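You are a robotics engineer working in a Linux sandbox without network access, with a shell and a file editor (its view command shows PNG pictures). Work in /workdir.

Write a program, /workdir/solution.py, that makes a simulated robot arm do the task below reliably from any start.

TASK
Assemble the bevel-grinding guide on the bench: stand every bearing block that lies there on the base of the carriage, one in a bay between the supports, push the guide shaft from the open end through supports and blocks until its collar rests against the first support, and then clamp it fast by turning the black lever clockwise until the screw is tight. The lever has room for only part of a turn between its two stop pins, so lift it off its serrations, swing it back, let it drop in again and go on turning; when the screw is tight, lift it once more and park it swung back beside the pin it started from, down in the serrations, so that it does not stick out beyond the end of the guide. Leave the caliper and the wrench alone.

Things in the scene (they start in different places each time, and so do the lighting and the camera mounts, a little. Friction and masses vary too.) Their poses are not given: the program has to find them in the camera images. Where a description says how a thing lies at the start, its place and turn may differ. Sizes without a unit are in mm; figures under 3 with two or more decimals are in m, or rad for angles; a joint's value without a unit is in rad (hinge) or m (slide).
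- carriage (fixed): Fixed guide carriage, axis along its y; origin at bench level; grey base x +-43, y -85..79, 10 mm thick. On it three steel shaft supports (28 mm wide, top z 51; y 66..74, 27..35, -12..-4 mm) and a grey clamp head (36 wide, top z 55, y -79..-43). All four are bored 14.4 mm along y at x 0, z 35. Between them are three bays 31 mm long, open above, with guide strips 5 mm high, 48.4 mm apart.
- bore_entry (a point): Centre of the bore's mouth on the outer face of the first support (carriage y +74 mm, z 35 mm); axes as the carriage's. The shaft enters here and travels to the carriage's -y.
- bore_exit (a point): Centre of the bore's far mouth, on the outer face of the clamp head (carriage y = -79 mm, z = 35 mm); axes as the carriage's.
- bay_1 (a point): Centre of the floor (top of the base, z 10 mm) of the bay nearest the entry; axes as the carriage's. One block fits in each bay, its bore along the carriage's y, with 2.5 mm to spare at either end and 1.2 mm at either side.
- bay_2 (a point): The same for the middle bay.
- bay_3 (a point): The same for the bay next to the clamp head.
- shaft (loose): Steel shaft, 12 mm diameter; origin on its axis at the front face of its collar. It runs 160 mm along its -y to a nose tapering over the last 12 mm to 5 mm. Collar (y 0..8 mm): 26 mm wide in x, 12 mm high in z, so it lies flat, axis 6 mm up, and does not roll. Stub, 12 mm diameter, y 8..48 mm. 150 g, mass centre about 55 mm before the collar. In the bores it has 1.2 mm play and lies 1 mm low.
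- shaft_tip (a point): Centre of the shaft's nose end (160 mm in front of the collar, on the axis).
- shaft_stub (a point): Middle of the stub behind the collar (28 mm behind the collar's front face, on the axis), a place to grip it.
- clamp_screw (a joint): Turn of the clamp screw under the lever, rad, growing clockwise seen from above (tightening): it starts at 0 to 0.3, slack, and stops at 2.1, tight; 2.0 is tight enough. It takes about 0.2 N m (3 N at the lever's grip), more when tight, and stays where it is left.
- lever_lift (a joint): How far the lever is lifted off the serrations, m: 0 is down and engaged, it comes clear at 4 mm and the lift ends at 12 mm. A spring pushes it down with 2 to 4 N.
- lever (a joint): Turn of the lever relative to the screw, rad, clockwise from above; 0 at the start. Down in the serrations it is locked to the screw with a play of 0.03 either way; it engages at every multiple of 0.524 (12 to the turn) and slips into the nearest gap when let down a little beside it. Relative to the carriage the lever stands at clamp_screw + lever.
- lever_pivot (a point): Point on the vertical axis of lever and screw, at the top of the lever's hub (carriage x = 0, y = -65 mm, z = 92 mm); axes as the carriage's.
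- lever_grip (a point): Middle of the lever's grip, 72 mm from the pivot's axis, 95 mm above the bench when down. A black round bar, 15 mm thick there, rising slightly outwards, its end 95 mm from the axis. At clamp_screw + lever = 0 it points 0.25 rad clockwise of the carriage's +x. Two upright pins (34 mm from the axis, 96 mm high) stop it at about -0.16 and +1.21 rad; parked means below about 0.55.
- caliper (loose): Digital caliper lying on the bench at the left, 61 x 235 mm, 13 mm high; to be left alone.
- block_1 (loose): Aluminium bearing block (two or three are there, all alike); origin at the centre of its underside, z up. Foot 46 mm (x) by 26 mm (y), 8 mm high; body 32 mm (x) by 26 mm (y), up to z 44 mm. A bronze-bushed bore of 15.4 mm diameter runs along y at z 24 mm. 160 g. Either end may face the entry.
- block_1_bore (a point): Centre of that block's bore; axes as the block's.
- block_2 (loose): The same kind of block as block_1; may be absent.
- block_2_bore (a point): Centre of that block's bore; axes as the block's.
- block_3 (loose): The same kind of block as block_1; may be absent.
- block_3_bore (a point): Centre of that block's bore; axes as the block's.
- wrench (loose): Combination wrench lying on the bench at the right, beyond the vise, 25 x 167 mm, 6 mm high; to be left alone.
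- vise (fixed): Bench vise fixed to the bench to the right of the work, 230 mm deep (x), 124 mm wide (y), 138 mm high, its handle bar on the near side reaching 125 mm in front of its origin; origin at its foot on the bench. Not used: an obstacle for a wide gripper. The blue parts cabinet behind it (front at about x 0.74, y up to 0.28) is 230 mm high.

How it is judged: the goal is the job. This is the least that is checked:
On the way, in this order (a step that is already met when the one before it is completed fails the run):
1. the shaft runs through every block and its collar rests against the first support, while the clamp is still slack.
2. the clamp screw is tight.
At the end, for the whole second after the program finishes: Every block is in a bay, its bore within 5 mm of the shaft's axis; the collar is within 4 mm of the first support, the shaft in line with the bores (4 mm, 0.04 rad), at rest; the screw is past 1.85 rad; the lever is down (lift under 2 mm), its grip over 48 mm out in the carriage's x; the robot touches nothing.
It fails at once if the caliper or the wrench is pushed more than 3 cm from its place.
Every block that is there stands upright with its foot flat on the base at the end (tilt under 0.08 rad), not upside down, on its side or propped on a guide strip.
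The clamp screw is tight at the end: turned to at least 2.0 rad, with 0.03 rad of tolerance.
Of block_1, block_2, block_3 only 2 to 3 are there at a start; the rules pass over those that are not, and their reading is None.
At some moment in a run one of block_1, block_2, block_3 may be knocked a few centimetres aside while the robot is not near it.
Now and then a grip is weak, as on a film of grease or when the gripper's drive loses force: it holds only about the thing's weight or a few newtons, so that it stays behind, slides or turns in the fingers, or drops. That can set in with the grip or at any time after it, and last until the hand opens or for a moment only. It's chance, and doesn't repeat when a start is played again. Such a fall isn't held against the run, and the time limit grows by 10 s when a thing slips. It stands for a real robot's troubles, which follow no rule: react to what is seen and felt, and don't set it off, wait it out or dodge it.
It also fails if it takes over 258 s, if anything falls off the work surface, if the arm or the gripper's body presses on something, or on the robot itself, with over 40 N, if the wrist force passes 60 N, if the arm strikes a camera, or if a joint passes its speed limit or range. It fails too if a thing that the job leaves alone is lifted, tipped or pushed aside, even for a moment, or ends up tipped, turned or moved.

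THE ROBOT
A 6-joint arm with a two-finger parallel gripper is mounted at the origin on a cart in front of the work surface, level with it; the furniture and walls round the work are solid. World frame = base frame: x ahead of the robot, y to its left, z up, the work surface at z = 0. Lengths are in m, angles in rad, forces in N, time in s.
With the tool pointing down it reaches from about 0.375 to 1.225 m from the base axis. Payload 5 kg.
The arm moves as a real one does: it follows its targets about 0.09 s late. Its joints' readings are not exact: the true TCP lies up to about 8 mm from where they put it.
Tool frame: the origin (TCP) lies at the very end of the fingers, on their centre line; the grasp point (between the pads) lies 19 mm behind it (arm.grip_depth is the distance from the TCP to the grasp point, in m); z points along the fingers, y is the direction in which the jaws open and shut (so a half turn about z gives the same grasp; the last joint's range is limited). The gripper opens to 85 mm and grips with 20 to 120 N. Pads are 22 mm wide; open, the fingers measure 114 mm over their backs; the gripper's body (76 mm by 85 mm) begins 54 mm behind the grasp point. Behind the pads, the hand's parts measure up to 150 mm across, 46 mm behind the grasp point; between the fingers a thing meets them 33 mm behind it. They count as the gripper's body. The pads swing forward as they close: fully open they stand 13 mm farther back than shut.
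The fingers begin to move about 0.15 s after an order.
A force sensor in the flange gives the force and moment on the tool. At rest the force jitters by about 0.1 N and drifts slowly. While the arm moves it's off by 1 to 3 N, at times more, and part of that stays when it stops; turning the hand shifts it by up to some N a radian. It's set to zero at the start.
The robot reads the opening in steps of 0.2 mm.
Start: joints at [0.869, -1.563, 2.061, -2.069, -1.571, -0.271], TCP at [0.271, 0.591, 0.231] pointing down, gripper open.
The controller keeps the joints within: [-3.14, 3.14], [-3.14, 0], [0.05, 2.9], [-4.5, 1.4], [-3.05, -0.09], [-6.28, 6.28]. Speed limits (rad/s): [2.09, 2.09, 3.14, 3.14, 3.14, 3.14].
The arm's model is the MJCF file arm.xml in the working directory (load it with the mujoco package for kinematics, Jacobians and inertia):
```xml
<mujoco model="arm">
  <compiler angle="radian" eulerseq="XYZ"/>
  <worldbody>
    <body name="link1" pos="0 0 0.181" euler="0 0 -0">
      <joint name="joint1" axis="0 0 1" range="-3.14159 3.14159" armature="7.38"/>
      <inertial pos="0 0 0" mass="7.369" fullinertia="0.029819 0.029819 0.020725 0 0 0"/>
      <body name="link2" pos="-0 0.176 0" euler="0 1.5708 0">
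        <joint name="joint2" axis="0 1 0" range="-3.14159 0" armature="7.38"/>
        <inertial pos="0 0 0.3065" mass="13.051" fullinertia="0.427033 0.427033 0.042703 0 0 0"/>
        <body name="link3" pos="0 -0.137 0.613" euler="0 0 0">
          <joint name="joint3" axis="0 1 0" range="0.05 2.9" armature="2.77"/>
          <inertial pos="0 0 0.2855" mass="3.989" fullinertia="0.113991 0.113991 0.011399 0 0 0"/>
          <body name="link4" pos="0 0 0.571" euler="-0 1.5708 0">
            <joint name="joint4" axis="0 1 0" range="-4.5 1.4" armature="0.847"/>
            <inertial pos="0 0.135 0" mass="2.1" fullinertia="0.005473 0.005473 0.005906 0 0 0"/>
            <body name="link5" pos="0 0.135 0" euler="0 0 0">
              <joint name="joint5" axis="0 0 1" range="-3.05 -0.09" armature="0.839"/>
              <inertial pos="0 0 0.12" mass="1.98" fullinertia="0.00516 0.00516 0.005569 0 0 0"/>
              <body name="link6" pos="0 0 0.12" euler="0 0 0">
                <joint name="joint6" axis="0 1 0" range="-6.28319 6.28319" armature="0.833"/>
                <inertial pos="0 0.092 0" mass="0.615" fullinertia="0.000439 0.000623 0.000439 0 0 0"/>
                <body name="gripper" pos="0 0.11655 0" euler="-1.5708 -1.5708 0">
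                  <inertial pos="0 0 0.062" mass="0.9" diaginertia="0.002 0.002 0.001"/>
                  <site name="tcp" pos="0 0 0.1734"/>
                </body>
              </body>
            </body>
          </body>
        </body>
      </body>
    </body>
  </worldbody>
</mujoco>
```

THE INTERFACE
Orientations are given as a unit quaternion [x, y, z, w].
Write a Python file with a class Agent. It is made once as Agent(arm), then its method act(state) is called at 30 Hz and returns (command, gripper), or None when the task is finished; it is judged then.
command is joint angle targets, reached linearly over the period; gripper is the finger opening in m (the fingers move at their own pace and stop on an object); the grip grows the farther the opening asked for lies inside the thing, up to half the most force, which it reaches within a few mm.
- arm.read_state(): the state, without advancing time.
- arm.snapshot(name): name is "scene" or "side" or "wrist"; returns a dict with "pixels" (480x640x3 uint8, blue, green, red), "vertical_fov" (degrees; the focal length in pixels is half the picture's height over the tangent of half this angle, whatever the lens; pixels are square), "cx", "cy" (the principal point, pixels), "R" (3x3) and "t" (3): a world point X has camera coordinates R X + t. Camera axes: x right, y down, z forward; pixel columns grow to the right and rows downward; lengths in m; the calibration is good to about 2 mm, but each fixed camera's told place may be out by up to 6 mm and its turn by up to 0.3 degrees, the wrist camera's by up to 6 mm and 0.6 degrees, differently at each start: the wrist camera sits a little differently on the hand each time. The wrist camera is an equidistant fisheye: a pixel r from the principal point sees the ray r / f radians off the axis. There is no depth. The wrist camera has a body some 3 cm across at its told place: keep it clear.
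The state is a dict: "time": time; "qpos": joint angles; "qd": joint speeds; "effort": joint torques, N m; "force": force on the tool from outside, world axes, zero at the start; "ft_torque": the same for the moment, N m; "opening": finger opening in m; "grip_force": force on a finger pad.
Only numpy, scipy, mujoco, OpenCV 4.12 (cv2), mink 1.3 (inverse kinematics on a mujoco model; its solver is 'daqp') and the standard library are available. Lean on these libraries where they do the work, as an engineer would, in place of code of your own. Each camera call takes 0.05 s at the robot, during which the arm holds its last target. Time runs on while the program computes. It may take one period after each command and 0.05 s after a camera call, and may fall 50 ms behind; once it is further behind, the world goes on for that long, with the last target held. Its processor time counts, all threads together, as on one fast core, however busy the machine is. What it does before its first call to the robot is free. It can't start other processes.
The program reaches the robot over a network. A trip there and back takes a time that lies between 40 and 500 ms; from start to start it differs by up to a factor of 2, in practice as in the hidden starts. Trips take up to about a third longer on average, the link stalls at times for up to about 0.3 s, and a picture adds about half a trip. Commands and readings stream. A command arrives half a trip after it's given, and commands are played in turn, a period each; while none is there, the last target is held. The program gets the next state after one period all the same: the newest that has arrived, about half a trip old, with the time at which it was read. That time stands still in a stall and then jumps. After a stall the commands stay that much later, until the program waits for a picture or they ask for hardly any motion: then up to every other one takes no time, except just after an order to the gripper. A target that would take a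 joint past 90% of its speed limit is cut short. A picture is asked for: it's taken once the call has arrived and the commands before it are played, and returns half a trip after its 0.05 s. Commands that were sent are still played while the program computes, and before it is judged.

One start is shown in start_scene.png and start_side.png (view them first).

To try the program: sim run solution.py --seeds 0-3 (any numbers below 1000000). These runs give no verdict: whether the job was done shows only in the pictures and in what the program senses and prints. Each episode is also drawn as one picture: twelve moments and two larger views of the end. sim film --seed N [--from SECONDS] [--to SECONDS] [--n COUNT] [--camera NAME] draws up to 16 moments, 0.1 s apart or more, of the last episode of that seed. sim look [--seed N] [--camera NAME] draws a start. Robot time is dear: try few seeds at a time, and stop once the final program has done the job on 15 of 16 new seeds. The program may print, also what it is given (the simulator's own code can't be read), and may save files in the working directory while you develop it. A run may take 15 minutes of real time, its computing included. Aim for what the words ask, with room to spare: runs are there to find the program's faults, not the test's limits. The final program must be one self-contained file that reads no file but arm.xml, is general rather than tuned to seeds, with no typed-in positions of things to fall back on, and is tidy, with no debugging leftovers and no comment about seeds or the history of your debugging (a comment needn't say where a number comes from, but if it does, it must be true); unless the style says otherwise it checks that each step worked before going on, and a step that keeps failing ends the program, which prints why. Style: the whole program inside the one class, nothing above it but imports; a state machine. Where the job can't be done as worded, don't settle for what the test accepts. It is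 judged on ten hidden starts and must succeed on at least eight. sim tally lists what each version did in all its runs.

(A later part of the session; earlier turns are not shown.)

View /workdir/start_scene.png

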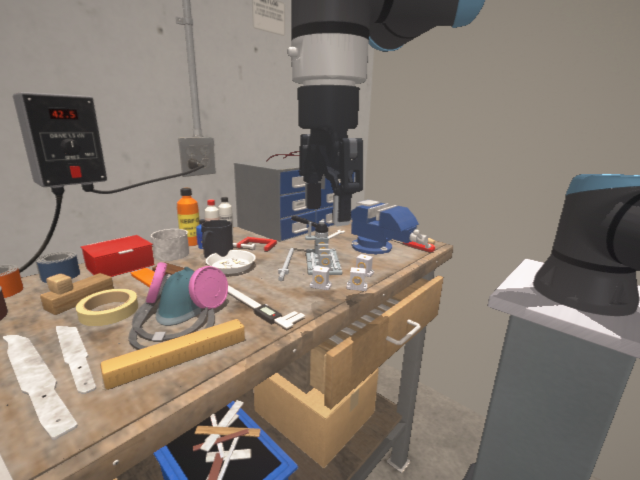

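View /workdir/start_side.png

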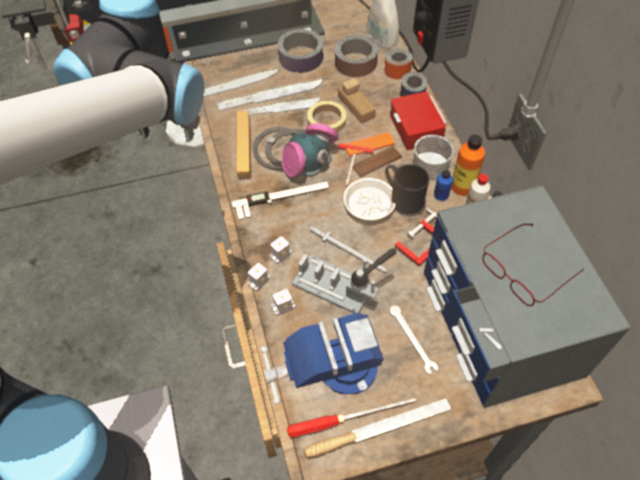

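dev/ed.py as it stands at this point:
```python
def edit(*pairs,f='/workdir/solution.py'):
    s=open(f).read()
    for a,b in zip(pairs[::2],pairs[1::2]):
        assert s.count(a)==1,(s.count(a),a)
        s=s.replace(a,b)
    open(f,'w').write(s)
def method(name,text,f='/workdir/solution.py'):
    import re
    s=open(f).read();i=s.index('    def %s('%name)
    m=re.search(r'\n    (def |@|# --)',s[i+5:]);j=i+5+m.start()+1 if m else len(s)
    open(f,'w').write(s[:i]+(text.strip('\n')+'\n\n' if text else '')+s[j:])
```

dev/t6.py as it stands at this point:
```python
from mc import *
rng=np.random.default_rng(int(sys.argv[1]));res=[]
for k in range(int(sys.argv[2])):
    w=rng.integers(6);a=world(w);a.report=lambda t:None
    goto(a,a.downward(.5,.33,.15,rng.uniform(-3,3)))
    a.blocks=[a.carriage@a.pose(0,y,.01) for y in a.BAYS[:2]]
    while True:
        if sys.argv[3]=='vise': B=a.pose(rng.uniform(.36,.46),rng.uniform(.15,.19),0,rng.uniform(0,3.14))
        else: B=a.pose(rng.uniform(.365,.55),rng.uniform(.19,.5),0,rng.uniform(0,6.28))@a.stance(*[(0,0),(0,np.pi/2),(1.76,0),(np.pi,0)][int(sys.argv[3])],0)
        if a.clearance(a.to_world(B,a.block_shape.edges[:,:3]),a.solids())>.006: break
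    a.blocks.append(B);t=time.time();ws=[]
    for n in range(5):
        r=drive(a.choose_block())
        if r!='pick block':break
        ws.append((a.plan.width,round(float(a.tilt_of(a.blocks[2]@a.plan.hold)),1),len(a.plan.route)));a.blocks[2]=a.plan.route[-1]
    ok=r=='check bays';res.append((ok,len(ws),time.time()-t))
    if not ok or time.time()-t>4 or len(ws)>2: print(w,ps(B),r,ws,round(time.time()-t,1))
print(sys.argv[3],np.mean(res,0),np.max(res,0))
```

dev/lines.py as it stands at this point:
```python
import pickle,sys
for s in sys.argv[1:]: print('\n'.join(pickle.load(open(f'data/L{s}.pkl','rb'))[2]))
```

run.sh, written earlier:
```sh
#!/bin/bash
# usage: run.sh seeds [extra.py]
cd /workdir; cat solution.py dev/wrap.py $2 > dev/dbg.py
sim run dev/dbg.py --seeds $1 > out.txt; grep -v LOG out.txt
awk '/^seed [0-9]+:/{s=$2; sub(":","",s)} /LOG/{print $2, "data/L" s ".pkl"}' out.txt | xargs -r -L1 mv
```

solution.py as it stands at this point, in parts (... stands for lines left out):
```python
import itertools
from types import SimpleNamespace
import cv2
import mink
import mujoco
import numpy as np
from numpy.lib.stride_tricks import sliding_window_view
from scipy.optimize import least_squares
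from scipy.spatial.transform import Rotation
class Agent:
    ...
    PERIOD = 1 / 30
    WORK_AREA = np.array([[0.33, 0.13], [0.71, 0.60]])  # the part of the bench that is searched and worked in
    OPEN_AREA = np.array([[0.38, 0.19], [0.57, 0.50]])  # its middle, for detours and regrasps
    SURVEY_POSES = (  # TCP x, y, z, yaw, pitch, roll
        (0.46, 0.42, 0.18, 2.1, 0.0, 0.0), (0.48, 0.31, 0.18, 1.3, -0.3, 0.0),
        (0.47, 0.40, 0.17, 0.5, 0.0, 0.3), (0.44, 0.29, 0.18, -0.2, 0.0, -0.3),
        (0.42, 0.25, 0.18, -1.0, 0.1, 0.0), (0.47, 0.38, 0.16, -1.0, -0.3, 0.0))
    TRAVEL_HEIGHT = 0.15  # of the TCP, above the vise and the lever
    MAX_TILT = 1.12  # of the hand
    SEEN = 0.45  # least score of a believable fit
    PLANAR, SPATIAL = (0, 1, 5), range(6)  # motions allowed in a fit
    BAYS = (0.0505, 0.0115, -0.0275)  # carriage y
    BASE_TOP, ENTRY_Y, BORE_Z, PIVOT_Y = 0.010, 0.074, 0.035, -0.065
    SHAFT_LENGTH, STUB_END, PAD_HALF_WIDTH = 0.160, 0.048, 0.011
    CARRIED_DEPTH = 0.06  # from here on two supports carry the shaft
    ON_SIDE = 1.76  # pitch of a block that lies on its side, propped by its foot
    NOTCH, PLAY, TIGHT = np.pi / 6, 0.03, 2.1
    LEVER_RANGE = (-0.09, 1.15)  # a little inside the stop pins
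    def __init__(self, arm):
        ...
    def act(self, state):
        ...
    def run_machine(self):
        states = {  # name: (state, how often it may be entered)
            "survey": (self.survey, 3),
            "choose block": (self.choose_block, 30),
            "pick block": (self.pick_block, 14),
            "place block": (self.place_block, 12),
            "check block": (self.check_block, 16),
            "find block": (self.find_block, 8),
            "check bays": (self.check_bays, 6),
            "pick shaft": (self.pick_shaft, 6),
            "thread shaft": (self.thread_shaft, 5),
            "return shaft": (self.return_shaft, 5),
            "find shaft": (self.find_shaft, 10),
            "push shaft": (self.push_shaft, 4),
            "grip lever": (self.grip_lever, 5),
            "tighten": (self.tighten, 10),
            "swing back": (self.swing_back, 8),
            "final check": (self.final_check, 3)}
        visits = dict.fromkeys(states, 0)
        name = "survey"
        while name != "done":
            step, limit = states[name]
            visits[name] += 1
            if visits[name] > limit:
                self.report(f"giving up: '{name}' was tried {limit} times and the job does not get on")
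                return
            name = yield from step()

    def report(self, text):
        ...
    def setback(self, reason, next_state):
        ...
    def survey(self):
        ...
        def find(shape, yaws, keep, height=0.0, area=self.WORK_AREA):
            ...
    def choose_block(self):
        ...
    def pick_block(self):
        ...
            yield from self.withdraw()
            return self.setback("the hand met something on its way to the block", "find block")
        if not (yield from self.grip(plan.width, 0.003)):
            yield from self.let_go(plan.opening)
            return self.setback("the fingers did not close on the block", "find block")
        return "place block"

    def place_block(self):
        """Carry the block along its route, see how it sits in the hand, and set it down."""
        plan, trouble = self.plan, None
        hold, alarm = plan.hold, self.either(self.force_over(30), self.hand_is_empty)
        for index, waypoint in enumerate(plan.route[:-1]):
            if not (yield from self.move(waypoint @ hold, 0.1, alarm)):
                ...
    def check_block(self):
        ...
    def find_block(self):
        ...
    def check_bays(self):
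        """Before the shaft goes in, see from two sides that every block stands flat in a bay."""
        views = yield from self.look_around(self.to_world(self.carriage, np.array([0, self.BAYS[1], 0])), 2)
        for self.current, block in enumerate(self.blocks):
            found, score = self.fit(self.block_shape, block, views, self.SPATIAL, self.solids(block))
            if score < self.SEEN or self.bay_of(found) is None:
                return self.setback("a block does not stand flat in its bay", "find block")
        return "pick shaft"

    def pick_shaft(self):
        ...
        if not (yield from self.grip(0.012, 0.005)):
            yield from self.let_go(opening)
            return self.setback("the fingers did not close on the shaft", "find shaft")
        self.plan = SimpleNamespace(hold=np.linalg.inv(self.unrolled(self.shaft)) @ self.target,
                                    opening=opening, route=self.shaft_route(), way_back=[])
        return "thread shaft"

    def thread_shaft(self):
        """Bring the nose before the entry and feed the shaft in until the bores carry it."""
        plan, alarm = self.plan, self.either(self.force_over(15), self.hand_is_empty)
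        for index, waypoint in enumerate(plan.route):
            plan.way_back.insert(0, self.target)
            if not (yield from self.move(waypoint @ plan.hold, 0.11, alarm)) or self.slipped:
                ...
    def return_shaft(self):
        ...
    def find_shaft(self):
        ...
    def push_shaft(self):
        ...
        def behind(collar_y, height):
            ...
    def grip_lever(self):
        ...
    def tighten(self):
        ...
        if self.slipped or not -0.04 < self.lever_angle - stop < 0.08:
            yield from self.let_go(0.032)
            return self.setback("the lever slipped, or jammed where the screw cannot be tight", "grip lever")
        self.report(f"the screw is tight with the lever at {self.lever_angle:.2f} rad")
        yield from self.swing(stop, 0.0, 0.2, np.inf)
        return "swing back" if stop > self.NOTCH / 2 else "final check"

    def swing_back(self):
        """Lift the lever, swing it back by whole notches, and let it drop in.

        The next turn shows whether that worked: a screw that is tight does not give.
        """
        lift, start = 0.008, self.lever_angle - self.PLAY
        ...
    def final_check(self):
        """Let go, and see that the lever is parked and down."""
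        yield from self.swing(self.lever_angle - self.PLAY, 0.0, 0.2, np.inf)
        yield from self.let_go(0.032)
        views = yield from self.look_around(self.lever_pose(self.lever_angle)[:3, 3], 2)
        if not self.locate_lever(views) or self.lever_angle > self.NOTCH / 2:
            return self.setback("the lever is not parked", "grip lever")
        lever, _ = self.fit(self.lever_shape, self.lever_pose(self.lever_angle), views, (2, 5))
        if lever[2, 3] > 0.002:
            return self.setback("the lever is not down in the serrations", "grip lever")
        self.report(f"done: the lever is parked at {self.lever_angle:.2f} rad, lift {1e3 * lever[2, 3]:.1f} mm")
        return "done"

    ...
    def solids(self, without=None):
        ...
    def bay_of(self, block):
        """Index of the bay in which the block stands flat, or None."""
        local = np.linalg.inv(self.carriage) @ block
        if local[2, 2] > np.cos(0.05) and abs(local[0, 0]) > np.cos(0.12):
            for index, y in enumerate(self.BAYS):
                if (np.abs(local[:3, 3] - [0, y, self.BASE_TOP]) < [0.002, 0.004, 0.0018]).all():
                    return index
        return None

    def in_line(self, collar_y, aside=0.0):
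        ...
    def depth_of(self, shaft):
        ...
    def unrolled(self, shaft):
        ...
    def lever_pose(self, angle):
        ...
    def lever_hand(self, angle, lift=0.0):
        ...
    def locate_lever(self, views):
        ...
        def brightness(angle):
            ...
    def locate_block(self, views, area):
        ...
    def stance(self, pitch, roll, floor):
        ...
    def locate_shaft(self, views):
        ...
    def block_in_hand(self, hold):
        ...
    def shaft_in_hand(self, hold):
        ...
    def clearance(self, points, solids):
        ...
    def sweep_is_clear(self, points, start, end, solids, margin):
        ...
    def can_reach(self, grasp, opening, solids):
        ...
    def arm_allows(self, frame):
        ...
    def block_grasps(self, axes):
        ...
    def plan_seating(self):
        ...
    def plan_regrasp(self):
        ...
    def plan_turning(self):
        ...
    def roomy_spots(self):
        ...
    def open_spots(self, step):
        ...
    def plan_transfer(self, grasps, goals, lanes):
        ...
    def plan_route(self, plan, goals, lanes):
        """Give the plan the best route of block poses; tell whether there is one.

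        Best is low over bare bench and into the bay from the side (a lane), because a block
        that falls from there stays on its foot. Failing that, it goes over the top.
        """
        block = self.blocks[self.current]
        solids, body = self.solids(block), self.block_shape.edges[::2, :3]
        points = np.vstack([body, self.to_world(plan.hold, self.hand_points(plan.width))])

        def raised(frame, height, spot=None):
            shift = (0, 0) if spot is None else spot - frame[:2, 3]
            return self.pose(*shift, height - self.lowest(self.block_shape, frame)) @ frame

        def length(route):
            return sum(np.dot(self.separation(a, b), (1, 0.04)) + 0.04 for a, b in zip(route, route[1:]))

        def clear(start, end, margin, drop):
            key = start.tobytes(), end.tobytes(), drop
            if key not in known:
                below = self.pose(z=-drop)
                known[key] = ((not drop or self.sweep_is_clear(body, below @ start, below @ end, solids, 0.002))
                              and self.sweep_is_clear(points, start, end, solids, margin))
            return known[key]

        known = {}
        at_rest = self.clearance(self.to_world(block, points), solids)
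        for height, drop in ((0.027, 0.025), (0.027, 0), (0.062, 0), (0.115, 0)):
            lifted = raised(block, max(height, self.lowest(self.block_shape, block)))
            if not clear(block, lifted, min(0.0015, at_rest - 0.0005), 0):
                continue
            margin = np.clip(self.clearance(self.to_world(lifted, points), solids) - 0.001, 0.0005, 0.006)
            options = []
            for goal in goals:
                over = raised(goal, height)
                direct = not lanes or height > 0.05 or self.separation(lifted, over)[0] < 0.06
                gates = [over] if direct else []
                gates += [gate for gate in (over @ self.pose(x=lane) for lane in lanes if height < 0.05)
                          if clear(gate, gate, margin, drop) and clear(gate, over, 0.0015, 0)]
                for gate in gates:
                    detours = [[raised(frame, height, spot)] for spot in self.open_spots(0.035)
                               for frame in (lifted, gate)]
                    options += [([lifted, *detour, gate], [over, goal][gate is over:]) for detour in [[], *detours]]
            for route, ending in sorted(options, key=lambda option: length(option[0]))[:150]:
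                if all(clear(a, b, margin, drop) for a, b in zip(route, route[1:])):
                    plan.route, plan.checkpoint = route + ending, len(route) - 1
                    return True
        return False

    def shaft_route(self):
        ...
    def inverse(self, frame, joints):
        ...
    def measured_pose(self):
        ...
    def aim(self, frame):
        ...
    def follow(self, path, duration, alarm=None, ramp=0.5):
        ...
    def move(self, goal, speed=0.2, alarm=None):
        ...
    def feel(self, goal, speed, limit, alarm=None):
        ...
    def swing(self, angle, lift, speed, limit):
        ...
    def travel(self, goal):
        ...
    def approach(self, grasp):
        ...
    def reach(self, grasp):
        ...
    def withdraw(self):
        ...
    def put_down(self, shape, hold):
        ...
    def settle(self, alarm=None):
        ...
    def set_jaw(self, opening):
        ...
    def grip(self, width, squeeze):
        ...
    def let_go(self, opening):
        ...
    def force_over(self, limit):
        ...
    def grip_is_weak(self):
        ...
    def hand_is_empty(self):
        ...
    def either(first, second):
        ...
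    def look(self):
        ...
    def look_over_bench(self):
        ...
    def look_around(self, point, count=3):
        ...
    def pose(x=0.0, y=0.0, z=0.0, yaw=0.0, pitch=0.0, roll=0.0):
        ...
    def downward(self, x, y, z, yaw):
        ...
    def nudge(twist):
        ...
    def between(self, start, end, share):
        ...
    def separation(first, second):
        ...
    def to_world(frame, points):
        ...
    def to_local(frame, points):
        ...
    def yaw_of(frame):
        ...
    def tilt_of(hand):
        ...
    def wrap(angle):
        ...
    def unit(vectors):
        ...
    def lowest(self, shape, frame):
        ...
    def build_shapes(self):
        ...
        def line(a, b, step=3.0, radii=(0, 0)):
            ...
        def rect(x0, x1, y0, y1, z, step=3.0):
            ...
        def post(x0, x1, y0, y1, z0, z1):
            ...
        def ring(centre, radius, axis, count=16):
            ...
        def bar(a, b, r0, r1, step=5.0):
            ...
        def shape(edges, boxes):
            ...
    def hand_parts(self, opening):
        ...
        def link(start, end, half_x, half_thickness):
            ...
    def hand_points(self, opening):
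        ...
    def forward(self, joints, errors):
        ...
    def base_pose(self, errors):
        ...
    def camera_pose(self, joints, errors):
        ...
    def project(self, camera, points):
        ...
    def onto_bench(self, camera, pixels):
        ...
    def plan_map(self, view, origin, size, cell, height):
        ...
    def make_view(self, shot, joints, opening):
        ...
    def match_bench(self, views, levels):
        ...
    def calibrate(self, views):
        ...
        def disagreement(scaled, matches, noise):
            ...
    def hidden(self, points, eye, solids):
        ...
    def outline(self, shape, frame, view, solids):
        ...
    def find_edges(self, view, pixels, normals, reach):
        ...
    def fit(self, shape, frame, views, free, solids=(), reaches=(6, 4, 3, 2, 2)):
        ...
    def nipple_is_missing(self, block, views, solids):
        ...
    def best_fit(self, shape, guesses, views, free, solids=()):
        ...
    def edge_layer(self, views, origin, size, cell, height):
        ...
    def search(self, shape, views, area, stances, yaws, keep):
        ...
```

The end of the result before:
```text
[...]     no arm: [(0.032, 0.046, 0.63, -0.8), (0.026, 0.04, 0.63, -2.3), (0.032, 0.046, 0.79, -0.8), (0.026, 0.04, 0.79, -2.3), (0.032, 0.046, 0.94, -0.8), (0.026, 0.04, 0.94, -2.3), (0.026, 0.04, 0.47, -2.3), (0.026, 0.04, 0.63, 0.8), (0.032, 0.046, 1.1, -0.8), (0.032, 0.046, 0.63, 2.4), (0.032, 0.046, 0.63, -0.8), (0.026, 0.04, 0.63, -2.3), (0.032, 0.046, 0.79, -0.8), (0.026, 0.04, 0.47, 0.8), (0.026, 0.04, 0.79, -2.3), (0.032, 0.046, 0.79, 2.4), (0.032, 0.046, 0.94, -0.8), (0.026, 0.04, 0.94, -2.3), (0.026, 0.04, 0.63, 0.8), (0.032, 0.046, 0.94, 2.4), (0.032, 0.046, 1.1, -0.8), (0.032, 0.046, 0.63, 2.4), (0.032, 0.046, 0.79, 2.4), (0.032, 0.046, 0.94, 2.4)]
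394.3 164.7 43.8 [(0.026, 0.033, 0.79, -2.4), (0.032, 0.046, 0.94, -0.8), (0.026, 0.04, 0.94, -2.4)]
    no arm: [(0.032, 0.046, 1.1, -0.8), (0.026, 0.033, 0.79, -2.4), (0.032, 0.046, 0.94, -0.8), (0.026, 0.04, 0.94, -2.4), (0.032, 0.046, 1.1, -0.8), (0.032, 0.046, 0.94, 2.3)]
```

```bash
cd /workdir/dev; python3 - <<'E'
from ed import *
edit('''            lifted = raised(block, max(height, self.lowest(self.block_shape, block)))
            if not clear(block, lifted, min(0.0015, at_rest - 0.0005), 0):
                continue
''','''            lifts = (raised(block, max(height, self.lowest(self.block_shape, block)), block[:2, 3] + slant)
                     for slant in slants)
            lifted = next((lift for lift in lifts if clear(block, lift, min(0.003, at_rest - 0.0005), 0)), None)
            if lifted is None:
                continue
''',
'''        at_rest = self''','''        outward = self.unit(np.array([self.OPEN_AREA.mean(0) - block[:2, 3], -(block @ plan.hold)[:2, 2]]))
        slants = [np.zeros(2), *(0.03 * outward), *(0.06 * outward)]  # to get out from under the vise
        at_rest = self''',
"np.array([0, self.BAYS[1], 0])), 2)","np.array([0, self.BAYS[1], 0])))",
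"see from two sides that","see from several sides that",
"[0.002, 0.004, 0.0018]","[0.0028, 0.0045, 0.0018]",
'''        views = yield from self.look_around(self.lever_pose(self.lever_angle)[:3, 3], 2)
''','''        lever = self.lever_pose(self.lever_angle)
        yield from self.move(lever @ self.downward(0, 0, self.TRAVEL_HEIGHT, np.pi))
        yield from self.travel(lever @ self.downward(0, 0, self.TRAVEL_HEIGHT, 0.1))
        views = yield from self.look_around(self.lever_hand(self.lever_angle)[:3, 3], 2)
''')
E
cd ..; export OMP_NUM_THREADS=1; (for i in 1 2 3 4; do python3 dev/t6.py $i 60 vise > a$i & done; wait); cat a1 a2 a3 a4
cat > dev/inj.py <<'E'

Logged = Agent
class Agent(Logged):
    """opens the fingers for a moment when a condition is first met"""
    def __init__(s,arm):
        super().__init__(arm); s.todo=None; s.n=0; s.cool=0
    def hook(s,r):
        if s.lever_angle is None: return r
        p=s.to_local(s.carriage,s.target[:3,3])*1e3; d=lambda: s.depth_of(s.target@np.linalg.inv(s.plan.hold))*1e3
        ang=-np.arctan2(*s.to_local(s.lever_pose(0),s.target[:3,3])[1::-1])
        if s.todo is None:
            s.todo=list(min(SCEN.items(),key=lambda kv:np.hypot(*(s.carriage[:2,3]*1e3-kv[0])))[1])
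        if s.todo and s.state['time']>s.cool and s.state['grip_force']>25 and s.name==s.todo[0][0] and eval(s.todo[0][1]):
            t=s.todo.pop(0); s.n=t[2]; s.open=s.state['opening']+t[3]*1e-3; s.report('[inject] %s'%(t,)); s.cool=s.state['time']+4
        if s.n>0: s.n-=1; return r[0],max(s.open,r[1])
        return r
SCEN={(559,277):[('place_block','abs(p[0])<75 and abs(p[1]-50)<45 and p[2]>45 and abs(p[0])<72',8,4),('thread_shaft','p[1]>90',8,6),('swing_back','ang<.7',8,4),('swing_back','ang<.5 and s.notches>2',8,4)],
 (520,323):[('place_block','abs(p[0])<55 and p[1]<60',8,4),('thread_shaft','d()>18',8,6),('tighten','ang>.6',8,4)],
 (537,298):[('place_block','p[2]>30',8,4),('place_block','p[2]>45 and p[1]>70 and p[1]<110',8,4),('thread_shaft','p[1]>170 and p[0]<20',8,6),('thread_shaft','d()>42',8,6)]}
E
bash dev/run.sh 2,3,4 dev/inj.py
```

```text
vise [1.   1.35 0.39] [1.   2.   1.06]
0 [431.6 168.2   0. ][50.73  0.    0.  ] find block [] 0.7
vise [0.98 1.35 0.43] [1.  2.  1.3]
3 [431.4 165.9   0. ][61.4  0.   0. ] find block [] 0.7
vise [0.98 1.33 0.4 ] [1.   2.   1.05]
vise [1.   1.35 0.39] [1.  2.  1.5]
seed 2: ran (161.33 s, 4.72 s of it while the program computed)
  peaks (forces smoothed over 0.04 s; joint_speed as a share of its limit): {'wrist_N': 13.39, 'joint_speed': 0.78}
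  printed:
       8.9 s  found the carriage, the shaft and 3 blocks
      17.7 s  [inject] ('place_block', 'abs(p[0])<75 and abs(p[1]-50)<45 and p[2]>45 and abs(p[0])<72', 8, 4)
      18.0 s  [dev] grip dip in place_block
      18.3 s  the block dropped or met something on its way
      23.3 s  found the block again, tilted 0.00 rad
      34.5 s  a block stands in bay 1
      47.4 s  a block stands in bay 2
      61.2 s  a block stands in bay 3
      64.6 s  a block does not stand flat in its bay
      67.9 s  found the block again, tilted 0.04 rad
      77.3 s  [inject] ('thread_shaft', 'p[1]>90', 8, 6)
      77.5 s  [dev] grip dip in thread_shaft
      77.8 s  the shaft slipped or met something on its way
     108.9 s  the shaft is home
     117.1 s  the lever is at the far pin
     119.7 s  [inject] ('swing_back', 'ang<.7', 8, 4)
     119.9 s  [dev] grip dip in swing_back
     121.5 s  the lever jammed or slipped while it was swung back
     129.4 s  the lever is at the far pin
     132.3 s  [inject] ('swing_back', 'ang<.5 and s.notches>2', 8, 4)
     132.6 s  [dev] grip dip in swing_back
     134.1 s  the lever jammed or slipped while it was swung back
     143.0 s  the screw is tight with the lever at 1.11 rad
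     152.0 s  the screw is tight with the lever at 0.06 rad
     159.9 s  done: the lever is parked at 0.00 rad, lift -0.8 mm
seed 3: stopped at 180.56 s: the program stopped with an error, or used up its computing time (180.56 s, 40.52 s of it while the program computed)
  peaks (forces smoothed over 0.04 s; joint_speed as a share of its limit): {'wrist_N': 28.74, 'joint_speed': 0.7}
  printed:
    Traceback (most recent call last):
      File "/workdir/dev/dbg.py", line 1323, in act
        pickle.dump((s.log,s.shots,s.lines),open(n,'wb')); return None
        ~~~~~~~~~~~^^^^^^^^^^^^^^^^^^^^^^^^^^^^^^^^^^^^^^
    OSError: [Errno 27] File too large
       9.3 s  found the carriage, the shaft and 3 blocks
      18.7 s  [inject] ('place_block', 'abs(p[0])<55 and p[1]<60', 8, 4)
      19.0 s  [dev] grip dip in place_block
      19.6 s  the block has slipped in the fingers
      24.6 s  found the block again, tilted 0.11 rad
      38.5 s  a block stands in bay 2
      40.1 s  the block is not where it was
      56.9 s  the block is nowhere to be seen
      77.4 s  the block is nowhere to be seen
      97.0 s  the block is nowhere to be seen
     118.7 s  the block is nowhere to be seen
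     139.1 s  the block is nowhere to be seen
     159.3 s  the block is nowhere to be seen
     180.5 s  the block is nowhere to be seen
     180.5 s  giving up: 'find block' was tried 8 times and the job does not get on
seed 4: stopped at 176.37 s: the program stopped with an error, or used up its computing time (176.37 s, 17.81 s of it while the program computed)
  peaks (forces smoothed over 0.04 s; joint_speed as a share of its limit): {'wrist_N': 13.5, 'joint_speed': 0.77}
  printed:
    Traceback (most recent call last):
      File "/workdir/dev/dbg.py", line 1323, in act
        pickle.dump((s.log,s.shots,s.lines),open(n,'wb')); return None
        ~~~~~~~~~~~^^^^^^^^^^^^^^^^^^^^^^^^^^^^^^^^^^^^^^
    OSError: [Errno 27] File too large
       9.0 s  found the carriage, the shaft and 3 blocks
      16.8 s  [inject] ('place_block', 'p[2]>30', 8, 4)
      17.0 s  [dev] grip dip in place_block
      17.4 s  the block has slipped in the fingers
      21.9 s  found the block again, tilted 0.00 rad
      33.1 s  a block stands in bay 2
      42.3 s  [inject] ('place_block', 'p[2]>45 and p[1]>70 and p[1]<110', 8, 4)
      42.5 s  [dev] grip dip in place_block
      43.2 s  the block has slipped in the fingers
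      47.7 s  found the block again, tilted 0.01 rad
      58.6 s  a block stands in bay 1
      71.0 s  a block stands in bay 3
      83.4 s  [inject] ('thread_shaft', 'p[1]>170 and p[0]<20', 8, 6)
      83.6 s  [dev] grip dip in thread_shaft
      83.7 s  the shaft slipped or met something on its way
      98.5 s  no room to grasp the shaft
     114.3 s  no room to grasp the shaft
     130.0 s  no room to grasp the shaft
     145.5 s  no room to grasp the shaft
     161.0 s  no room to grasp the shaft
     176.4 s  giving up: 'pick shaft' was tried 6 times and the job does not get on
seed 2 drawn, picture: /workdir/pics/film_22_2.png
seed 3 drawn, picture: /workdir/pics/film_22_3.png
seed 4 drawn, picture: /workdir/pics/film_22_4.png
3 run
```

View /workdir/pics/film_22_3.png

View /workdir/pics/film_22_4.png

```bash
cd /workdir; ls -la data; sim film --seed 3 --from 10 --to 42 --n 12 --camera side; python3 dev/lines.py 2 | grep -v '=='
```

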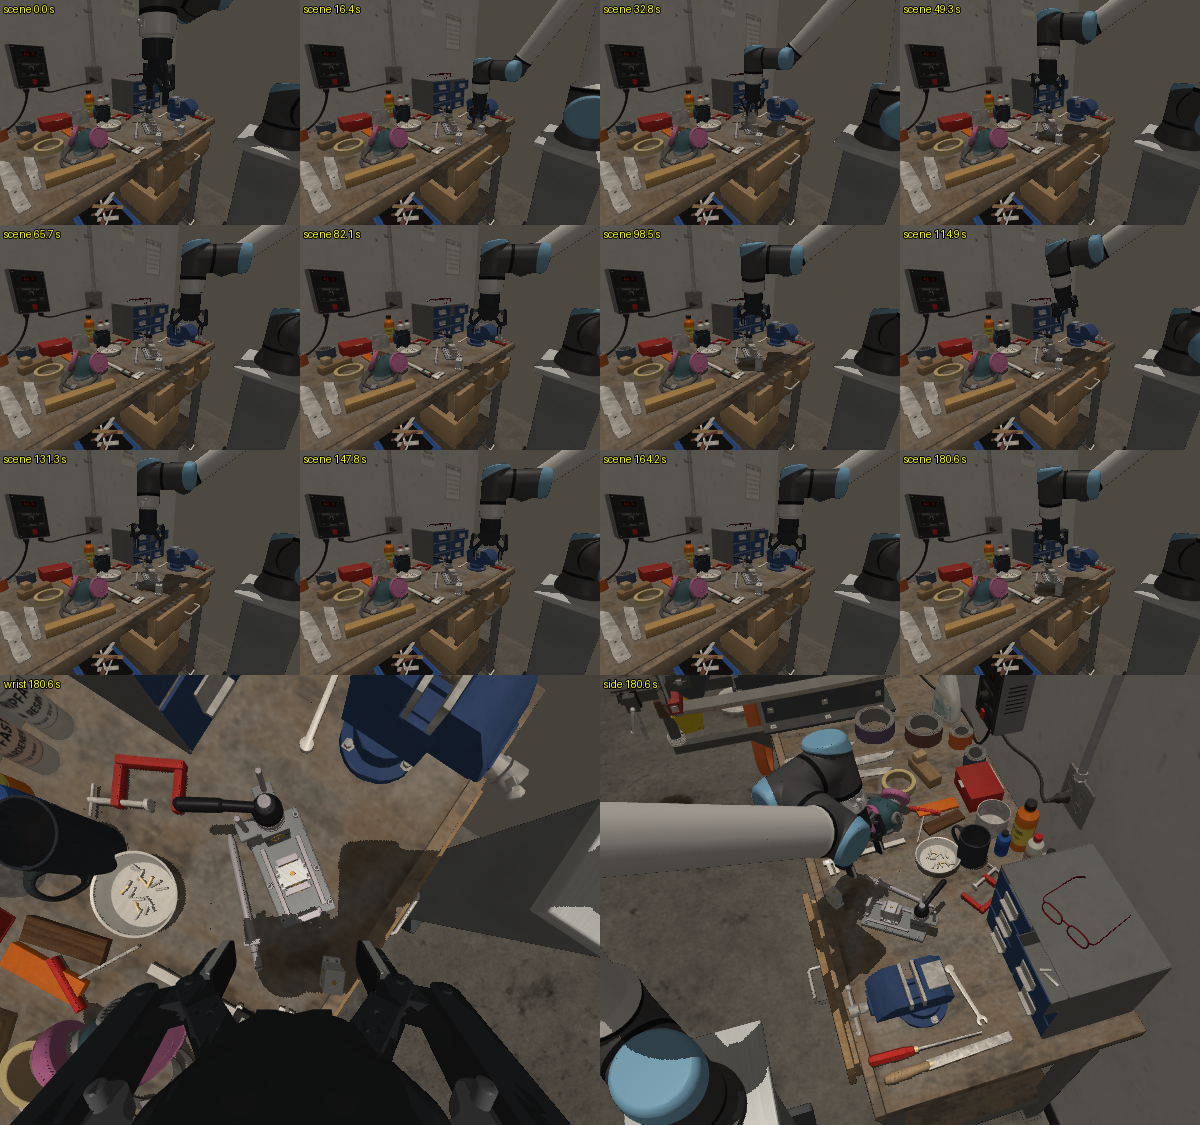

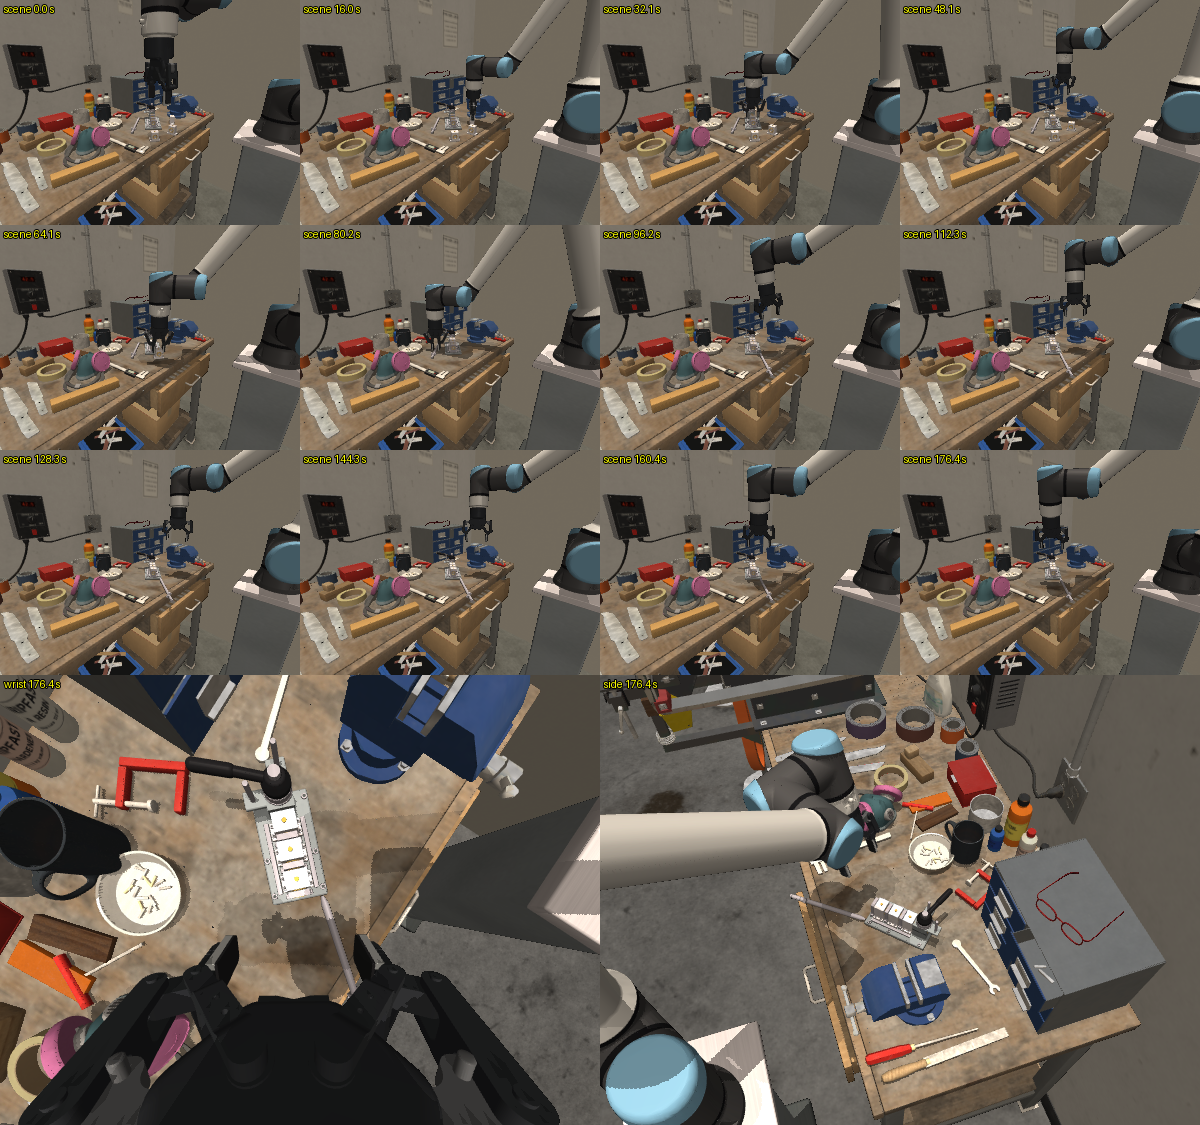

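```text
total 527916
drwxr-xr-x 2 agent agent      4096 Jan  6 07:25 .
drwxr-xr-x 5 agent agent      4096 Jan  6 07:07 ..
-rw-r--r-- 1 agent agent  23164968 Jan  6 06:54 L0.pkl
-rw-r--r-- 1 agent agent  23047536 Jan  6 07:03 L1.pkl
-rw-r--r-- 1 agent agent  43192695 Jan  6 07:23 L2.pkl
-rw-r--r-- 1 agent agent  26254867 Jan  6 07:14 L23.pkl
-rw-r--r-- 1 agent agent  67108864 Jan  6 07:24 L3.pkl
-rw-r--r-- 1 agent agent  67108864 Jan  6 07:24 L4.pkl
-rw-r--r-- 1 agent agent  26117009 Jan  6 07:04 L6.pkl
-rw-r--r-- 1 agent agent  29369731 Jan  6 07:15 L8.pkl
-rw-r--r-- 1 agent agent   2765758 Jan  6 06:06 e0.pkl
-rw-r--r-- 1 agent agent  10325870 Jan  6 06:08 e1_327249.pkl
-rw-r--r-- 1 agent agent 176969522 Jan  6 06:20 fit.pkl
-rw-r--r-- 1 agent agent   7491472 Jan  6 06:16 s0.pkl
-rw-r--r-- 1 agent agent   7491472 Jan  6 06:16 s1.pkl
-rw-r--r-- 1 agent agent   7491472 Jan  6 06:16 s2.pkl
-rw-r--r-- 1 agent agent   7491472 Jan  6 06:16 s3.pkl
-rw-r--r-- 1 agent agent   7491472 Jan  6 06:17 s4.pkl
-rw-r--r-- 1 agent agent   7491472 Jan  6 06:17 s5.pkl
-rw-r--r-- 1 agent agent    179848 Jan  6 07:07 worlds.pkl
picture: /workdir/pics/part_1_3.png
   8.9    fit locate_lever 0.79 d=[ 0. -0.  0.] r=[0. 0. 3.]
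   8.9 !! found the carriage, the shaft and 3 blocks
  13.0    fit pick_block 0.66 d=[-0.02  0.1   0.  ] r=[0. 0. 3.]
  17.7 !! [inject] ('place_block', 'abs(p[0])<75 and abs(p[1]-50)<45 and p[2]>45 and abs(p[0])<72', 8, 4)
  18.0 !! [dev] grip dip in place_block
  18.3 !! the block dropped or met something on its way
  23.3    fit locate_block 0.72 d=[ 0.37 -0.55  0.39] r=[ -1.   0. -51.]
  23.3 !! found the block again, tilted 0.00 rad
  25.0    fit pick_block 0.68 d=[-0.03 -0.26  0.  ] r=[ 0. -0.  2.]
  29.6    fit block_in_hand 0.60 d=[-0.    0.02 -0.56] r=[ 5.  0. -0.]
  34.5    fit check_block 0.66 d=[-0.16  0.01  0.  ] r=[0. 0. 6.]
  34.5 !! a block stands in bay 1
  36.0    fit pick_block 0.66 d=[-0.09  0.04  0.  ] r=[ 0.  0. 10.]
  42.2    fit block_in_hand 0.89 d=[0.   0.12 0.68] r=[8. 0. 0.]
  47.4    fit check_block 0.57 d=[-0.14  0.23  0.  ] r=[0. 0. 4.]
  47.4 !! a block stands in bay 2
  49.5    fit pick_block 0.71 d=[-0.05  0.04  0.  ] r=[ 0.  0. -2.]
  56.6    fit block_in_hand 0.61 d=[-0.   -0.19  0.28] r=[ 4.  0. -0.]
  61.2    fit check_block 0.67 d=[-0.32 -0.01  0.  ] r=[ 0.  0. -0.]
  61.2 !! a block stands in bay 3
  64.6    fit check_bays 0.62 d=[ 0.65 -0.45  0.18] r=[-60.  -9.  -7.]
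  64.6 !! a block does not stand flat in its bay
  67.9    fit locate_block 0.66 d=[-1.   -0.7   0.14] r=[  -26.   -48. -3062.]
  67.9 !! found the block again, tilted 0.04 rad
  71.5    fit check_bays 0.67 d=[-0.42 -0.06 -0.31] r=[-3. 11. -3.]
  71.5    fit check_bays 0.69 d=[ 0.26 -0.12 -0.29] r=[-2. -6. -3.]
  71.5    fit check_bays 0.72 d=[ 0.29 -0.57 -0.34] r=[-17.  -5.  -4.]
  72.9    fit pick_shaft 0.60 d=[0.26 0.06 0.  ] r=[ 0.  0. -3.]
  76.7    fit shaft_in_hand 0.55 d=[-0.42 -0.    0.  ] r=[0. 0. 4.]
  77.3 !! [inject] ('thread_shaft', 'p[1]>90', 8, 6)
  77.5 !! [dev] grip dip in thread_shaft
  77.8 !! the shaft slipped or met something on its way
  81.7    fit locate_shaft 0.09 d=[ 2.2   2.47 -0.79] r=[ -66. -296.  -11.]
  81.7    fit locate_shaft 0.08 d=[0.68 0.01 0.07] r=[-8. -0. 58.]
  81.7    fit locate_shaft 0.09 d=[1.38 0.01 0.17] r=[ 0.  0. 89.]
  81.7    fit locate_shaft 0.07 d=[-1.65 -2.18  0.76] r=[ 25. -14. -29.]
  81.7    fit locate_shaft 0.06 d=[ 0.22 -0.51 -2.02] r=[-64.  14. -27.]
  81.7    fit locate_shaft 0.07 d=[-0.49  0.77  0.87] r=[ 24.  12. -12.]
  87.5    fit shaft_in_hand 0.60 d=[-0.1  -0.07  0.  ] r=[-0. -0. -2.]
  98.3    fit locate_shaft 0.65 d=[ 0.09  0.28 -2.62] r=[-28.  84.   0.]
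  98.3    fit locate_shaft 0.61 d=[ 0. -0.  0.] r=[-0. -0.  0.]
 108.9    fit locate_shaft 0.59 d=[ 0.51 -0.37 -0.71] r=[ -21. -296.    7.]
 108.9    fit locate_shaft 0.54 d=[ 0. -0.  0.] r=[-0. -0. -0.]
 108.9 !! the shaft is home
 111.3    fit locate_lever 0.76 d=[0. 0. 0.] r=[  0.   0. -16.]
 117.1 !! the lever is at the far pin
 119.7 !! [inject] ('swing_back', 'ang<.7', 8, 4)
 119.9 !! [dev] grip dip in swing_back
 121.5 !! the lever jammed or slipped while it was swung back
 122.1    fit locate_lever 0.75 d=[0. 0. 0.] r=[ 0.  0. -1.]
 129.4 !! the lever is at the far pin
 132.3 !! [inject] ('swing_back', 'ang<.5 and s.notches>2', 8, 4)
 132.6 !! [dev] grip dip in swing_back
 134.1 !! the lever jammed or slipped while it was swung back
 134.7    fit locate_lever 0.68 d=[0. 0. 0.] r=[  0.   0. -17.]
 143.0 !! the screw is tight with the lever at 1.11 rad
 152.0 !! the screw is tight with the lever at 0.06 rad
 159.9    fit locate_lever 0.83 d=[ 0. -0.  0.] r=[ 0.  0. 16.]
 159.9    fit final_check 0.85 d=[ 0.    0.   -0.76] r=[ 0.  0. -1.]
 159.9 !! done: the lever is parked at 0.00 rad, lift -0.8 mm
```

View /workdir/pics/part_1_3.png

```bash
cd /workdir; rm data/fit.pkl; sim film --seed 4 --from 83.2 --to 87.2 --n 9 --camera wrist; cat > dev/salv.py <<'E'
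import pickle,sys
for s in sys.argv[1:]:
    u=pickle._Unpickler(open(f'data/L{s}.pkl','rb'))
    try: u.load()
    except Exception as e: pass
    st=u.metastack+[u.stack];log=st[0][0];shots=[x for x in st[1] if isinstance(x,tuple) and len(x)==6]
    print(len(log),len(shots));pickle.dump((log,shots,[]),open(f'data/L{s}.pkl','wb'))
E
python3 dev/salv.py 3 4; cp data/L2.pkl data/L2a.pkl; cp data/L3.pkl data/L3a.pkl; cp data/L4.pkl data/L4a.pkl
```

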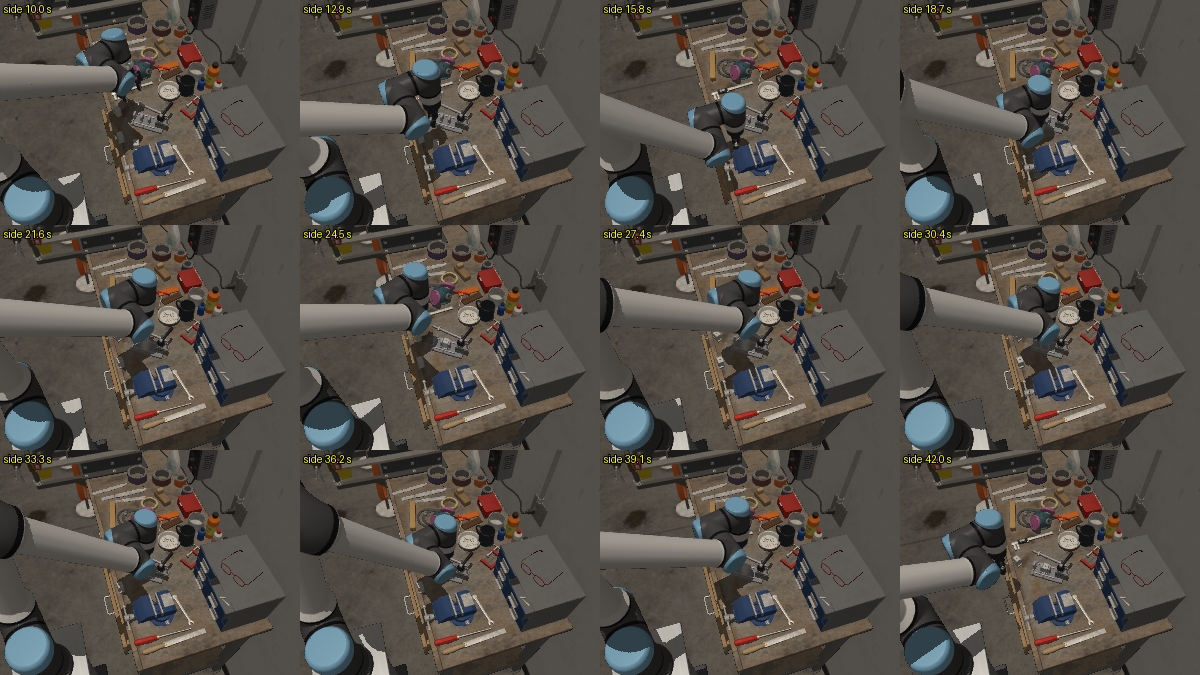

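```text
picture: /workdir/pics/part_2_4.png
3798 68
4461 68
```

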